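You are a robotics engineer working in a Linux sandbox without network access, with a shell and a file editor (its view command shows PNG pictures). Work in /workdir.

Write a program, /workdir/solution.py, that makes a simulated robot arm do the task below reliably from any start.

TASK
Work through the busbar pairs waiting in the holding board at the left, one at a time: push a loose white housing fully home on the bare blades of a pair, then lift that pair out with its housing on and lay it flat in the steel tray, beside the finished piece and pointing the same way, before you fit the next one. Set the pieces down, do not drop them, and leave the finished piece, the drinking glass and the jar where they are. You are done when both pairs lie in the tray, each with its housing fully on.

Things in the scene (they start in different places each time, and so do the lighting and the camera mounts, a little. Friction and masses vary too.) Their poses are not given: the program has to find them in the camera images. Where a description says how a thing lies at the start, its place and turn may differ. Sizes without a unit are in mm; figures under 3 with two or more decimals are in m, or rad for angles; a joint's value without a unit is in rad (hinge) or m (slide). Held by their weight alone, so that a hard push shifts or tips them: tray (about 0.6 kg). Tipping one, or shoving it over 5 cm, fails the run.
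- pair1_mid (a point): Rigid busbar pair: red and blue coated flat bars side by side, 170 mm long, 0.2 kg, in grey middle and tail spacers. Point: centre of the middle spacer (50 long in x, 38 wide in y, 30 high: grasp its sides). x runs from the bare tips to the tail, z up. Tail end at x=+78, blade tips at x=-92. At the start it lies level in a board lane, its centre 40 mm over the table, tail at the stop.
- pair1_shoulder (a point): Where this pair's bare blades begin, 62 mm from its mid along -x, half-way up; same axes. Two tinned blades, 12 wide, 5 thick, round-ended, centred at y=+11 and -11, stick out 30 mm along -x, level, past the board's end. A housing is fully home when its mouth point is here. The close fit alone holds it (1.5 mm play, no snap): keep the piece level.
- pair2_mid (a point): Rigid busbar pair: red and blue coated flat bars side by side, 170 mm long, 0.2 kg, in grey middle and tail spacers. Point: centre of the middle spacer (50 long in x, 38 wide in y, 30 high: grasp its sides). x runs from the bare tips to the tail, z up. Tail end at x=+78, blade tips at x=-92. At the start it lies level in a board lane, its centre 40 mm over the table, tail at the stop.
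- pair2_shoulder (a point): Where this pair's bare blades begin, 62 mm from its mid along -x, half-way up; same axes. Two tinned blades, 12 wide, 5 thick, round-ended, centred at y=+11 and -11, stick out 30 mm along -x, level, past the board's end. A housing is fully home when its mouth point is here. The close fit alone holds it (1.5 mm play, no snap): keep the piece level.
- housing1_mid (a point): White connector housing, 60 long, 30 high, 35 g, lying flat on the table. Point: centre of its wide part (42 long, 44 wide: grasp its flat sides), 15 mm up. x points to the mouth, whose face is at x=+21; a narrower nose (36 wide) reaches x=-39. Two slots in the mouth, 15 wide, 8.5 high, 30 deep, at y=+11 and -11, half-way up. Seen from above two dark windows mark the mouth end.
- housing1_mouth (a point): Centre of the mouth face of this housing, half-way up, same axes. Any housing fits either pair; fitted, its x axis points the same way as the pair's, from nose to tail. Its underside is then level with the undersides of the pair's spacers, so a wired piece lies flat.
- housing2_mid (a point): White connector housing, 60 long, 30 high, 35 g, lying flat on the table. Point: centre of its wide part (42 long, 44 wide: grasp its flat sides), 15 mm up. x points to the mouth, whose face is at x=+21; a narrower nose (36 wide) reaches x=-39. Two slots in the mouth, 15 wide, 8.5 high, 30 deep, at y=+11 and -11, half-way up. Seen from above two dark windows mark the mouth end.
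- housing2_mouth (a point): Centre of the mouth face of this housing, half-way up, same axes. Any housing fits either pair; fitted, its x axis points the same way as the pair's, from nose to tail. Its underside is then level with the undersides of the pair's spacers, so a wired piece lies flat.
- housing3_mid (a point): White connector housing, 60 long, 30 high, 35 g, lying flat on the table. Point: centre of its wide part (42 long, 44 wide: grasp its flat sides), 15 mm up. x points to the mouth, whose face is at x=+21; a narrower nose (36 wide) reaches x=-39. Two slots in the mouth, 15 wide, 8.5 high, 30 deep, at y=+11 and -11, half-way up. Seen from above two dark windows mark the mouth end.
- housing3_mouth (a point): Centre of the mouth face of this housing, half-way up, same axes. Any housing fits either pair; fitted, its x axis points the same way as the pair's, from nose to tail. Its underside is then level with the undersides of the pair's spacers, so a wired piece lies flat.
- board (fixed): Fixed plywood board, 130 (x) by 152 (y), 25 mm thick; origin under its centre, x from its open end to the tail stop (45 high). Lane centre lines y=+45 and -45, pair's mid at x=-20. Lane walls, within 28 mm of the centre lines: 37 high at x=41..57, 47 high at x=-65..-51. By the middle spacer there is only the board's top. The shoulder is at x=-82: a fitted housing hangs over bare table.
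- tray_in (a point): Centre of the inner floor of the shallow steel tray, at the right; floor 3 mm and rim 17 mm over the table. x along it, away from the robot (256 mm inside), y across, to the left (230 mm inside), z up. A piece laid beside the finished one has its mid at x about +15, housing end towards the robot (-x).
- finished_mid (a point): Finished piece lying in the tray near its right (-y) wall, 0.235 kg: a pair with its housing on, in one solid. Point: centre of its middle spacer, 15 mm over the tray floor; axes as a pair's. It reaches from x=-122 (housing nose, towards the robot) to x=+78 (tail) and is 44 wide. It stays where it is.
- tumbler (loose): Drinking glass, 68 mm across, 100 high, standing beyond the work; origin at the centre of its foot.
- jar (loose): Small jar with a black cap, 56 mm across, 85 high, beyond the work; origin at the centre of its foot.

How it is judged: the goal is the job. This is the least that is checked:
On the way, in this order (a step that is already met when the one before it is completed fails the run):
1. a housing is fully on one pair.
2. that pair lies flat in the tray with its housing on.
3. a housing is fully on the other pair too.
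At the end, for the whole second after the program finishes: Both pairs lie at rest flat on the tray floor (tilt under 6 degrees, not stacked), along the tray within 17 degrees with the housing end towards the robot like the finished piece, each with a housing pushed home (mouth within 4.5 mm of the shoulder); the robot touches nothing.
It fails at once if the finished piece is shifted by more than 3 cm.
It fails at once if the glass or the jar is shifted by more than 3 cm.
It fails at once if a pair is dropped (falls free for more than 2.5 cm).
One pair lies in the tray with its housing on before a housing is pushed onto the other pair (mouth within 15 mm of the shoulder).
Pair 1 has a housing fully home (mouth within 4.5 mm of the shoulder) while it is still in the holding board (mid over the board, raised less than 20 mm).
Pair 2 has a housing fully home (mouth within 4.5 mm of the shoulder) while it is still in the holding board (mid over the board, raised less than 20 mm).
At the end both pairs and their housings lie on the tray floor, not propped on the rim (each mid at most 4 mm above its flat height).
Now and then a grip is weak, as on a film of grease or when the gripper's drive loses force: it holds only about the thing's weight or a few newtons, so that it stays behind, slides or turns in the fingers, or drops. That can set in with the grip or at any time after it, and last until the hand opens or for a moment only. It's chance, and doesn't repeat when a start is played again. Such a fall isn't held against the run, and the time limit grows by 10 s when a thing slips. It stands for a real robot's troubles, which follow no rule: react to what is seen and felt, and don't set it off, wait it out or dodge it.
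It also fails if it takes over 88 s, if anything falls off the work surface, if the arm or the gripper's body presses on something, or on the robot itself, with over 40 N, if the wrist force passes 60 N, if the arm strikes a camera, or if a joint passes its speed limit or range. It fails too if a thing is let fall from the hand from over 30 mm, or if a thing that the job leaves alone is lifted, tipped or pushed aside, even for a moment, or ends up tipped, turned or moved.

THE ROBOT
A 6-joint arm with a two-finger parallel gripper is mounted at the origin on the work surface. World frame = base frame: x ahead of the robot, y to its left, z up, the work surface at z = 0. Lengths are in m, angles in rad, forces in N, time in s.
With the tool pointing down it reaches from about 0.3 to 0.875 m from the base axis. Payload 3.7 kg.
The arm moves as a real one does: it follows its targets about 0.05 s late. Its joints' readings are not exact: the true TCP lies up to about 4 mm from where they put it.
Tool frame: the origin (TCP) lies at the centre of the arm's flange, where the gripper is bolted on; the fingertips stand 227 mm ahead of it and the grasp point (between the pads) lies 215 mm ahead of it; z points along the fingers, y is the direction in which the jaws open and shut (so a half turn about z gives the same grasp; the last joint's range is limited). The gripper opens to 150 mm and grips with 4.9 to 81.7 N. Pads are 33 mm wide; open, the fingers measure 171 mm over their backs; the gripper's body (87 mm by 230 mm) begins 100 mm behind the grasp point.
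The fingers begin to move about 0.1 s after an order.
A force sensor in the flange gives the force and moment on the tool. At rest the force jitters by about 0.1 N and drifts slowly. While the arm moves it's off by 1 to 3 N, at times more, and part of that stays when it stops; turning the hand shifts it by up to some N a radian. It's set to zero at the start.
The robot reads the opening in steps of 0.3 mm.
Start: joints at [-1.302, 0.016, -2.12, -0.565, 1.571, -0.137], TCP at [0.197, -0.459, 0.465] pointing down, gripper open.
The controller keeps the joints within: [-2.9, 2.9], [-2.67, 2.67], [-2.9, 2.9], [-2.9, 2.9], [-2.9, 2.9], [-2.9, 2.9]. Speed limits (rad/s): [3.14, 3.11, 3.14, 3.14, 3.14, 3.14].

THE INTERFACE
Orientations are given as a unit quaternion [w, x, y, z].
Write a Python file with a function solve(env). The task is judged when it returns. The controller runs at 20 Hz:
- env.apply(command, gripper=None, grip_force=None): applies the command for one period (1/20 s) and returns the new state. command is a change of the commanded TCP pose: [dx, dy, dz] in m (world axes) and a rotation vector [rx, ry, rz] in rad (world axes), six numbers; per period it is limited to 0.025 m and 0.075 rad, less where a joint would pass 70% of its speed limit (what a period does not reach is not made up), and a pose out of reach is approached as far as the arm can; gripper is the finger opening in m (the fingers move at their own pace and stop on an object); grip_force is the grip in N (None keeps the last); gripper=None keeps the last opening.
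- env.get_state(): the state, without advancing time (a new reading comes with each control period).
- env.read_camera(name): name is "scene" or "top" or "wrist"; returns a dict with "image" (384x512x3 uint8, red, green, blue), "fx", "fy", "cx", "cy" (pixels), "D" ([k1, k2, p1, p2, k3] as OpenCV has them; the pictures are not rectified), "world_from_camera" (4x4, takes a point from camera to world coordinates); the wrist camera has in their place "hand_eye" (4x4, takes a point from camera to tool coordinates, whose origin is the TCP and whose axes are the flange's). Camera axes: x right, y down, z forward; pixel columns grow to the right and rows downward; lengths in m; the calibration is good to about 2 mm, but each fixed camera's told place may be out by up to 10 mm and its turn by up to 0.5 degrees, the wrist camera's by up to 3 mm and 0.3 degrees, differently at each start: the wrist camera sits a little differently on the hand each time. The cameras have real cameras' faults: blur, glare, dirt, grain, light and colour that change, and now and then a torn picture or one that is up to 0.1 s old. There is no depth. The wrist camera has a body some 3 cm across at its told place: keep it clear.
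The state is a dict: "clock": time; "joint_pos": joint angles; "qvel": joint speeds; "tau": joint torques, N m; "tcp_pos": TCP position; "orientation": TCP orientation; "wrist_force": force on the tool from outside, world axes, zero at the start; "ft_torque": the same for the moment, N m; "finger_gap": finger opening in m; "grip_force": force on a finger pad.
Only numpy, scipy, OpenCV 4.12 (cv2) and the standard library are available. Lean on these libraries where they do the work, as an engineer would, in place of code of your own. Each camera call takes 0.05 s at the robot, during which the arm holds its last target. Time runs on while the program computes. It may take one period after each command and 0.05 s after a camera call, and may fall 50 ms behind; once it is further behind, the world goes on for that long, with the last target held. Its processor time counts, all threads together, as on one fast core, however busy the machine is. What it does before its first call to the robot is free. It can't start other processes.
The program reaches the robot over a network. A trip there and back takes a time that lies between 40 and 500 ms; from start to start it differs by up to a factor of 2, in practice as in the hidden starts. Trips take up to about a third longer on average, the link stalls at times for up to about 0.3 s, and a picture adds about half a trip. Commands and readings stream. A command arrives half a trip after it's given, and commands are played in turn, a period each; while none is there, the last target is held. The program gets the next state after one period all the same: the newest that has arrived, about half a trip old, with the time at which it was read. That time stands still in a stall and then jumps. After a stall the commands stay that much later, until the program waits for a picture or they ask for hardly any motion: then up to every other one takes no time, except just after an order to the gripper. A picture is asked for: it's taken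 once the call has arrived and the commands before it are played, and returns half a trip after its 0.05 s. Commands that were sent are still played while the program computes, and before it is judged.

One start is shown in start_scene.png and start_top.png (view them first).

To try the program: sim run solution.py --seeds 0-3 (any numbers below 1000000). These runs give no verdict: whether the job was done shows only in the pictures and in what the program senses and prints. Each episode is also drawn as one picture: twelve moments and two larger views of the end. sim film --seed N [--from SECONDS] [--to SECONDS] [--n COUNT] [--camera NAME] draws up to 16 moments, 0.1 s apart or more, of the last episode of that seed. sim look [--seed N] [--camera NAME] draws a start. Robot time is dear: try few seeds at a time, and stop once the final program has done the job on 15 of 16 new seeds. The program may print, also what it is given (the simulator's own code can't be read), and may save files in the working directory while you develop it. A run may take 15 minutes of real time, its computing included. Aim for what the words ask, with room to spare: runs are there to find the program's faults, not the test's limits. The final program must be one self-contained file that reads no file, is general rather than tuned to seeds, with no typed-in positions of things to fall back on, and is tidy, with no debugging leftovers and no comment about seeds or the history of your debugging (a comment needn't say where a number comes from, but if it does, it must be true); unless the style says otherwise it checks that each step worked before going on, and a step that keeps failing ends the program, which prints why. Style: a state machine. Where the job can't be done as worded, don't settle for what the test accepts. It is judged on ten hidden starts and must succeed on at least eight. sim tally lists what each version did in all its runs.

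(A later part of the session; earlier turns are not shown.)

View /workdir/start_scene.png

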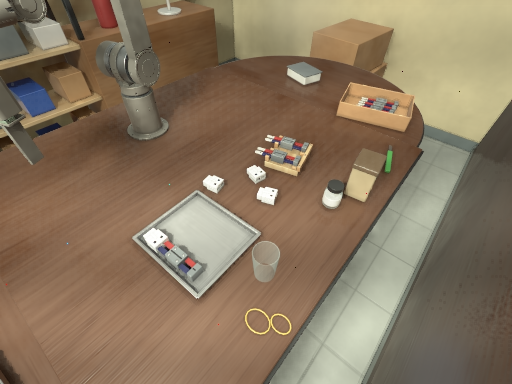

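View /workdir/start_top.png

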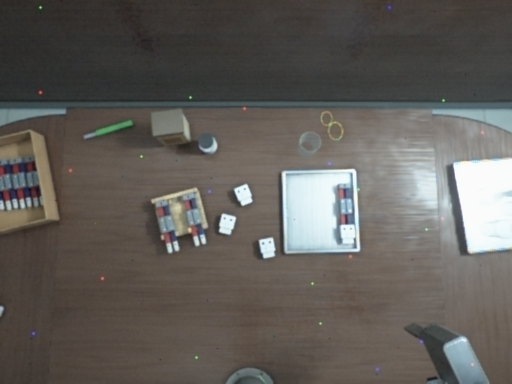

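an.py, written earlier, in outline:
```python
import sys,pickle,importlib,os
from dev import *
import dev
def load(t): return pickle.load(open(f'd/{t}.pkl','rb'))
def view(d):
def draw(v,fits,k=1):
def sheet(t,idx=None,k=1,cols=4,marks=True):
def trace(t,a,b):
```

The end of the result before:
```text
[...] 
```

```bash
cd /workdir; python3 -c "
from an import *
L=load('38ad2')
idx=[i for i,v in enumerate(L['views']) if 13<v['clock']<18 or 45<v['clock']<60]
sheet('38ad2',idx,marks=False)
for f in L['fits']:
    if f[0] in idx and f[4]>.6: print(f[0],f[1],fmt(f[3]),round(f[4],2))
"
```

View /workdir/m.png

```text
7 PAIR (596.8 225.5 42.5 | -6.39 -0.01 -0.01) 0.99
8 HOUSING (459.2 241.8 18.1 | -6.47 0.01 -0.00) 1.0
22 HOUSING (507.5 326.3 40.4 | -4.01 0.26 0.08) 0.75
22 PAIR (605.9 315.1 43.1 | -6.52 -0.02 -0.07) 0.97
24 HOUSING (507.8 328.1 40.7 | -5.91 0.42 0.23) 0.75
24 PAIR (606.2 316.3 42.7 | -6.53 -0.02 -0.06) 0.99
26 HOUSING (508.4 328.9 40.8 | -5.77 0.60 0.30) 0.75
26 PAIR (606.3 316.8 42.5 | -6.62 -0.03 -0.02) 0.99
27 PAIR (606.3 317.2 41.8 | -6.53 -0.01 -0.06) 0.98
27 PAIR (606.6 317.0 42.6 | -6.57 -1.34 -0.81) 0.99
27 HOUSING (509.2 328.9 40.1 | -4.83 -0.95 -0.19) 0.96
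28 PAIR (606.9 317.0 42.6 | -6.52 -0.01 -0.06) 0.99
28 PAIR (607.1 316.8 42.8 | -6.56 -1.58 -0.87) 0.99
28 HOUSING (515.4 328.0 40.9 | -5.46 -0.96 -0.23) 0.68
28 HOUSING (510.5 328.5 40.8 | -4.96 -2.55 -0.07) 0.84
29 HOUSING (508.8 328.5 40.0 | -6.29 -0.01 0.00) 0.78
30 HOUSING (511.4 328.4 40.9 | -3.88 0.16 -0.01) 0.72
31 HOUSING (511.4 328.4 40.9 | -3.90 0.16 -0.01) 0.72
31 HOUSING (511.4 328.4 40.9 | -3.90 0.16 -0.01) 0.72
31 HOUSING (511.4 328.4 40.9 | -3.90 0.16 -0.01) 0.72
31 PAIR (606.4 316.7 42.5 | -6.50 -0.02 -0.02) 0.99
32 HOUSING (475.8 331.8 18.2 | -5.16 0.00 -0.01) 1.0
```

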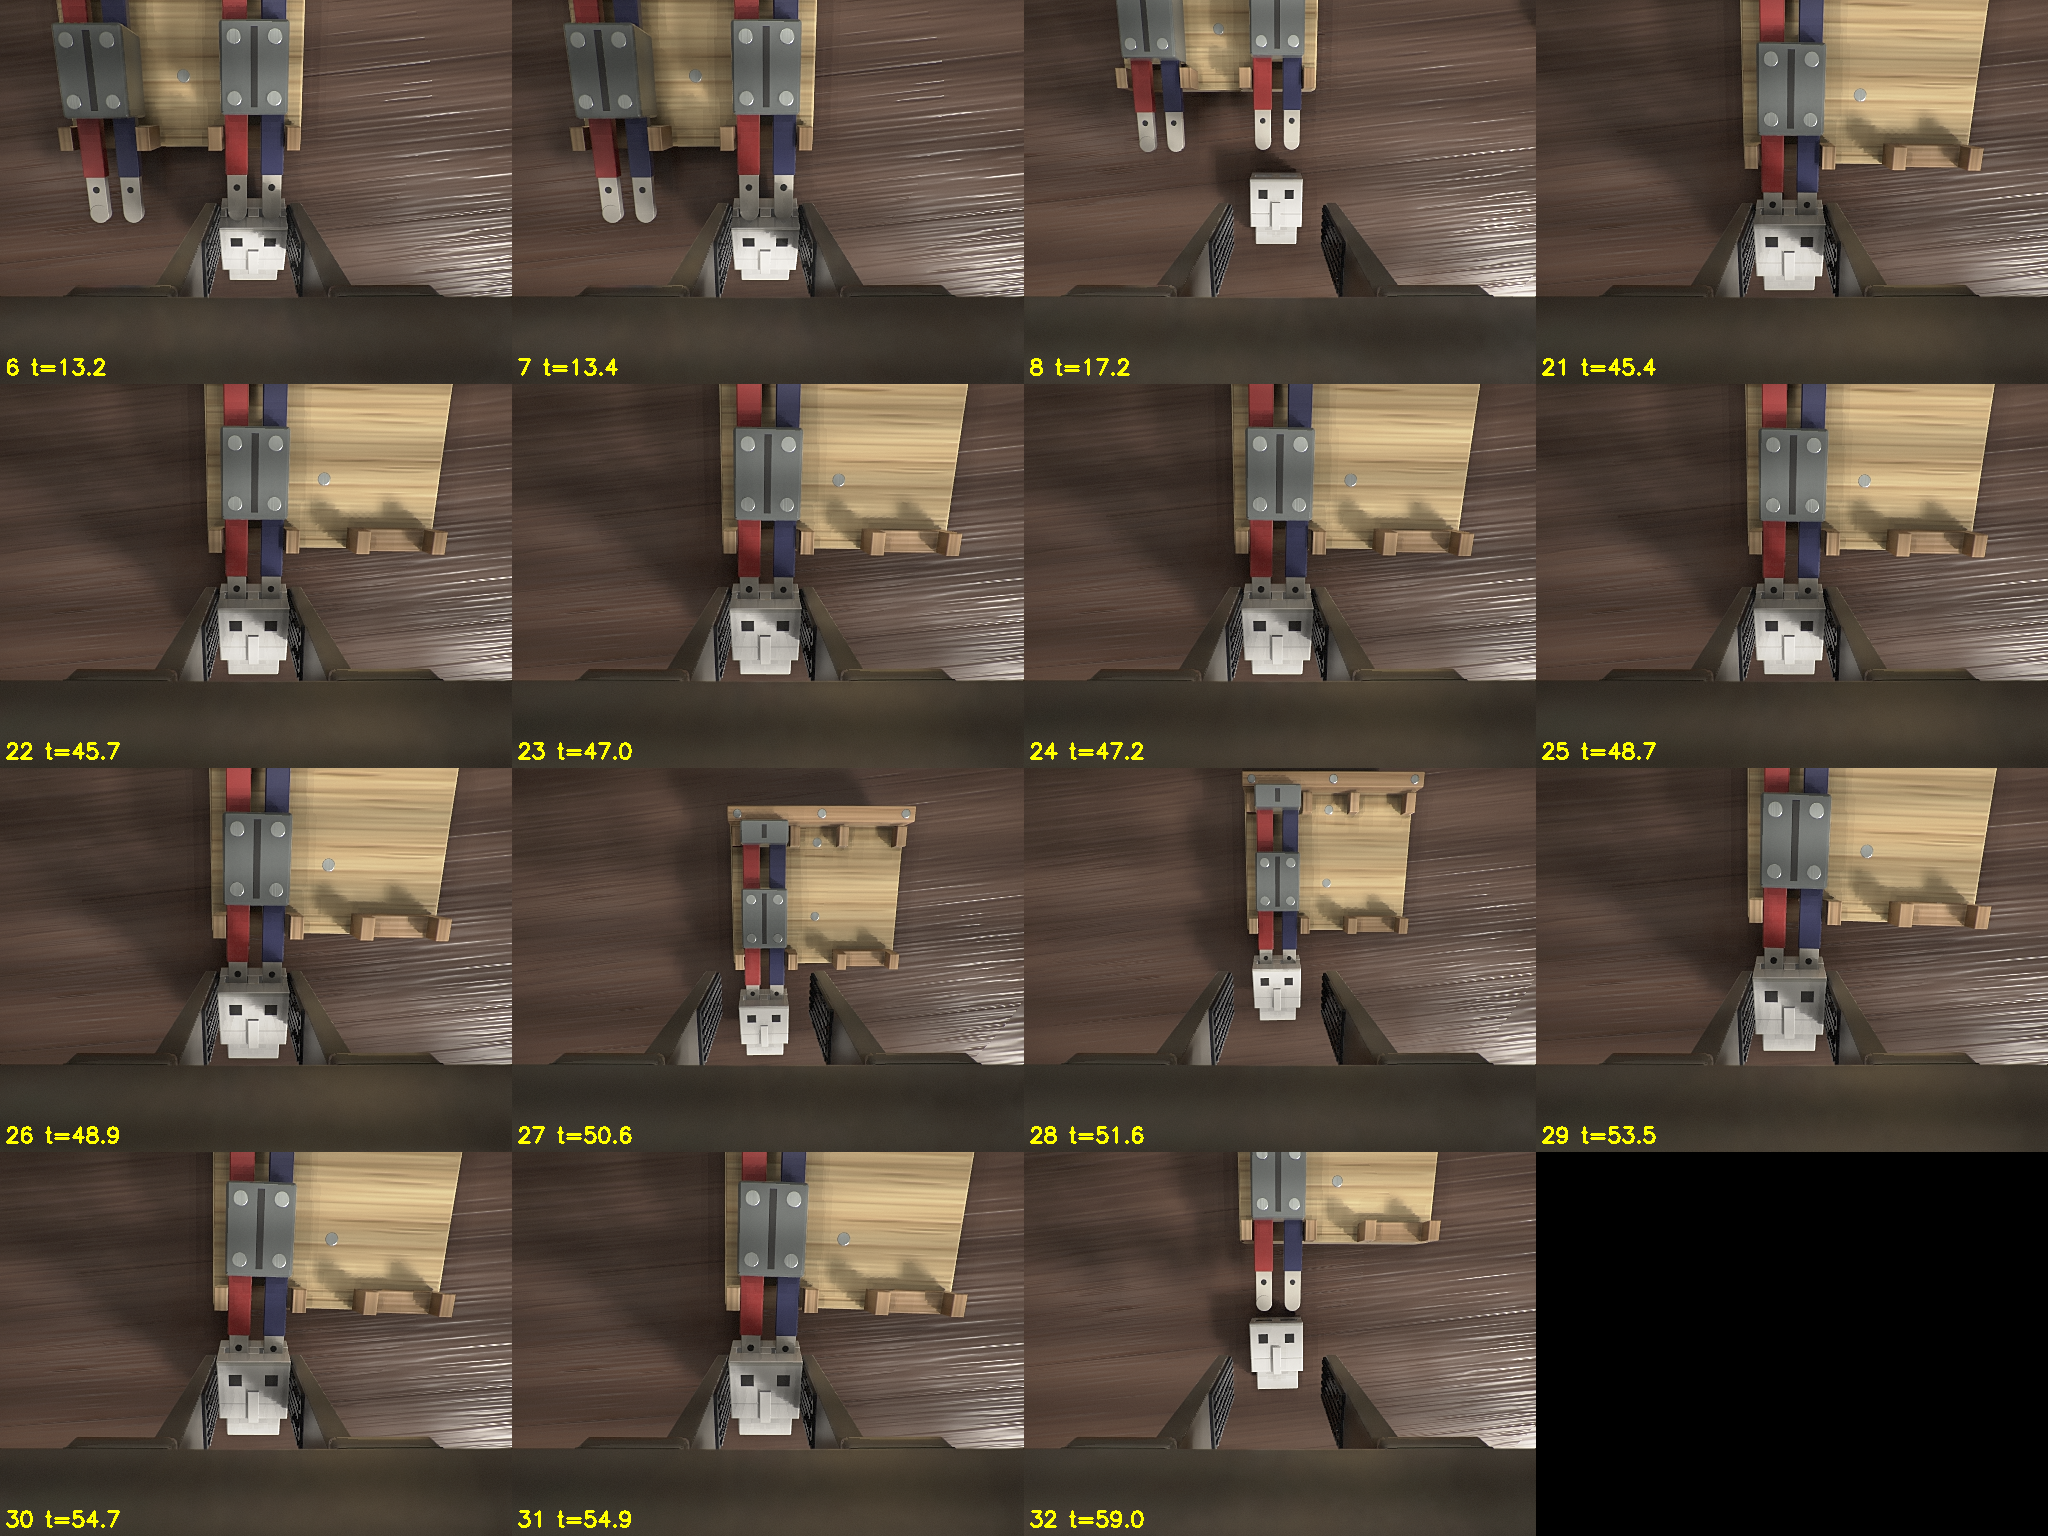

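```bash
cd /workdir; python3 -c "
from an import *
import glob
for f in sorted(glob.glob('d/?????.pkl')):
    L=pickle.load(open(f,'rb'))
    if 'say' not in L: continue
    S=L['steps'];Q=np.abs([s[0]['qvel'] for s in S])/3.14;i,j=np.unravel_index(Q.argmax(),Q.shape);c=S[i][0]['clock']
    print(f,Q.max(0),[y[1] for y in L['say'] if y[0]<c][-1],'qmax',np.abs([s[0]['joint_pos'] for s in S]).max(0))
"
```

```text
d/2ed67.pkl [0.24 0.32 0.36 0.7  0.17 0.44] carry_piece qmax [1.3  0.99 2.59 2.46 1.57 0.59]
d/38ad2.pkl [0.26 0.28 0.28 0.31 0.04 0.41] bring_housing qmax [1.3  0.84 2.57 1.41 1.58 1.01]
d/3e327.pkl [0.29 0.26 0.32 0.32 0.02 0.36] bring_housing qmax [1.3  0.73 2.6  1.48 1.57 0.94]
d/5b0bb.pkl [0.25 0.26 0.27 0.3  0.02 0.32] bring_housing qmax [1.3  0.71 2.38 1.45 1.57 0.66]
d/79fa1.pkl [0.28 0.36 0.35 0.4  0.02 0.31] sight_housing qmax [1.3  0.74 2.67 1.57 1.58 0.74]
d/86f6d.pkl [0.25 0.3  0.39 0.45 0.05 0.41] bring_housing qmax [1.3  0.8  2.58 1.56 1.63 0.63]
d/8940a.pkl [0.27 0.27 0.39 0.5  0.02 0.47] lift_piece qmax [1.3  0.83 2.58 1.64 1.57 0.69]
d/b0bb7.pkl [0.27 0.23 0.4  0.26 0.02 0.42] sight_housing qmax [1.3  0.81 2.57 1.36 1.57 0.59]
d/b7f20.pkl [0.27 0.27 0.32 0.31 0.03 0.57] sight_housing qmax [1.3  0.8  2.55 1.37 1.58 0.92]
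d/c5049.pkl [0.26 0.24 0.36 0.27 0.01 0.54] sight_housing qmax [1.3  0.81 2.58 1.41 1.57 0.85]
d/d7ea9.pkl [0.25 0.27 0.32 0.43 0.03 0.49] sight_housing qmax [1.3  0.72 2.66 1.61 1.57 0.73]
```

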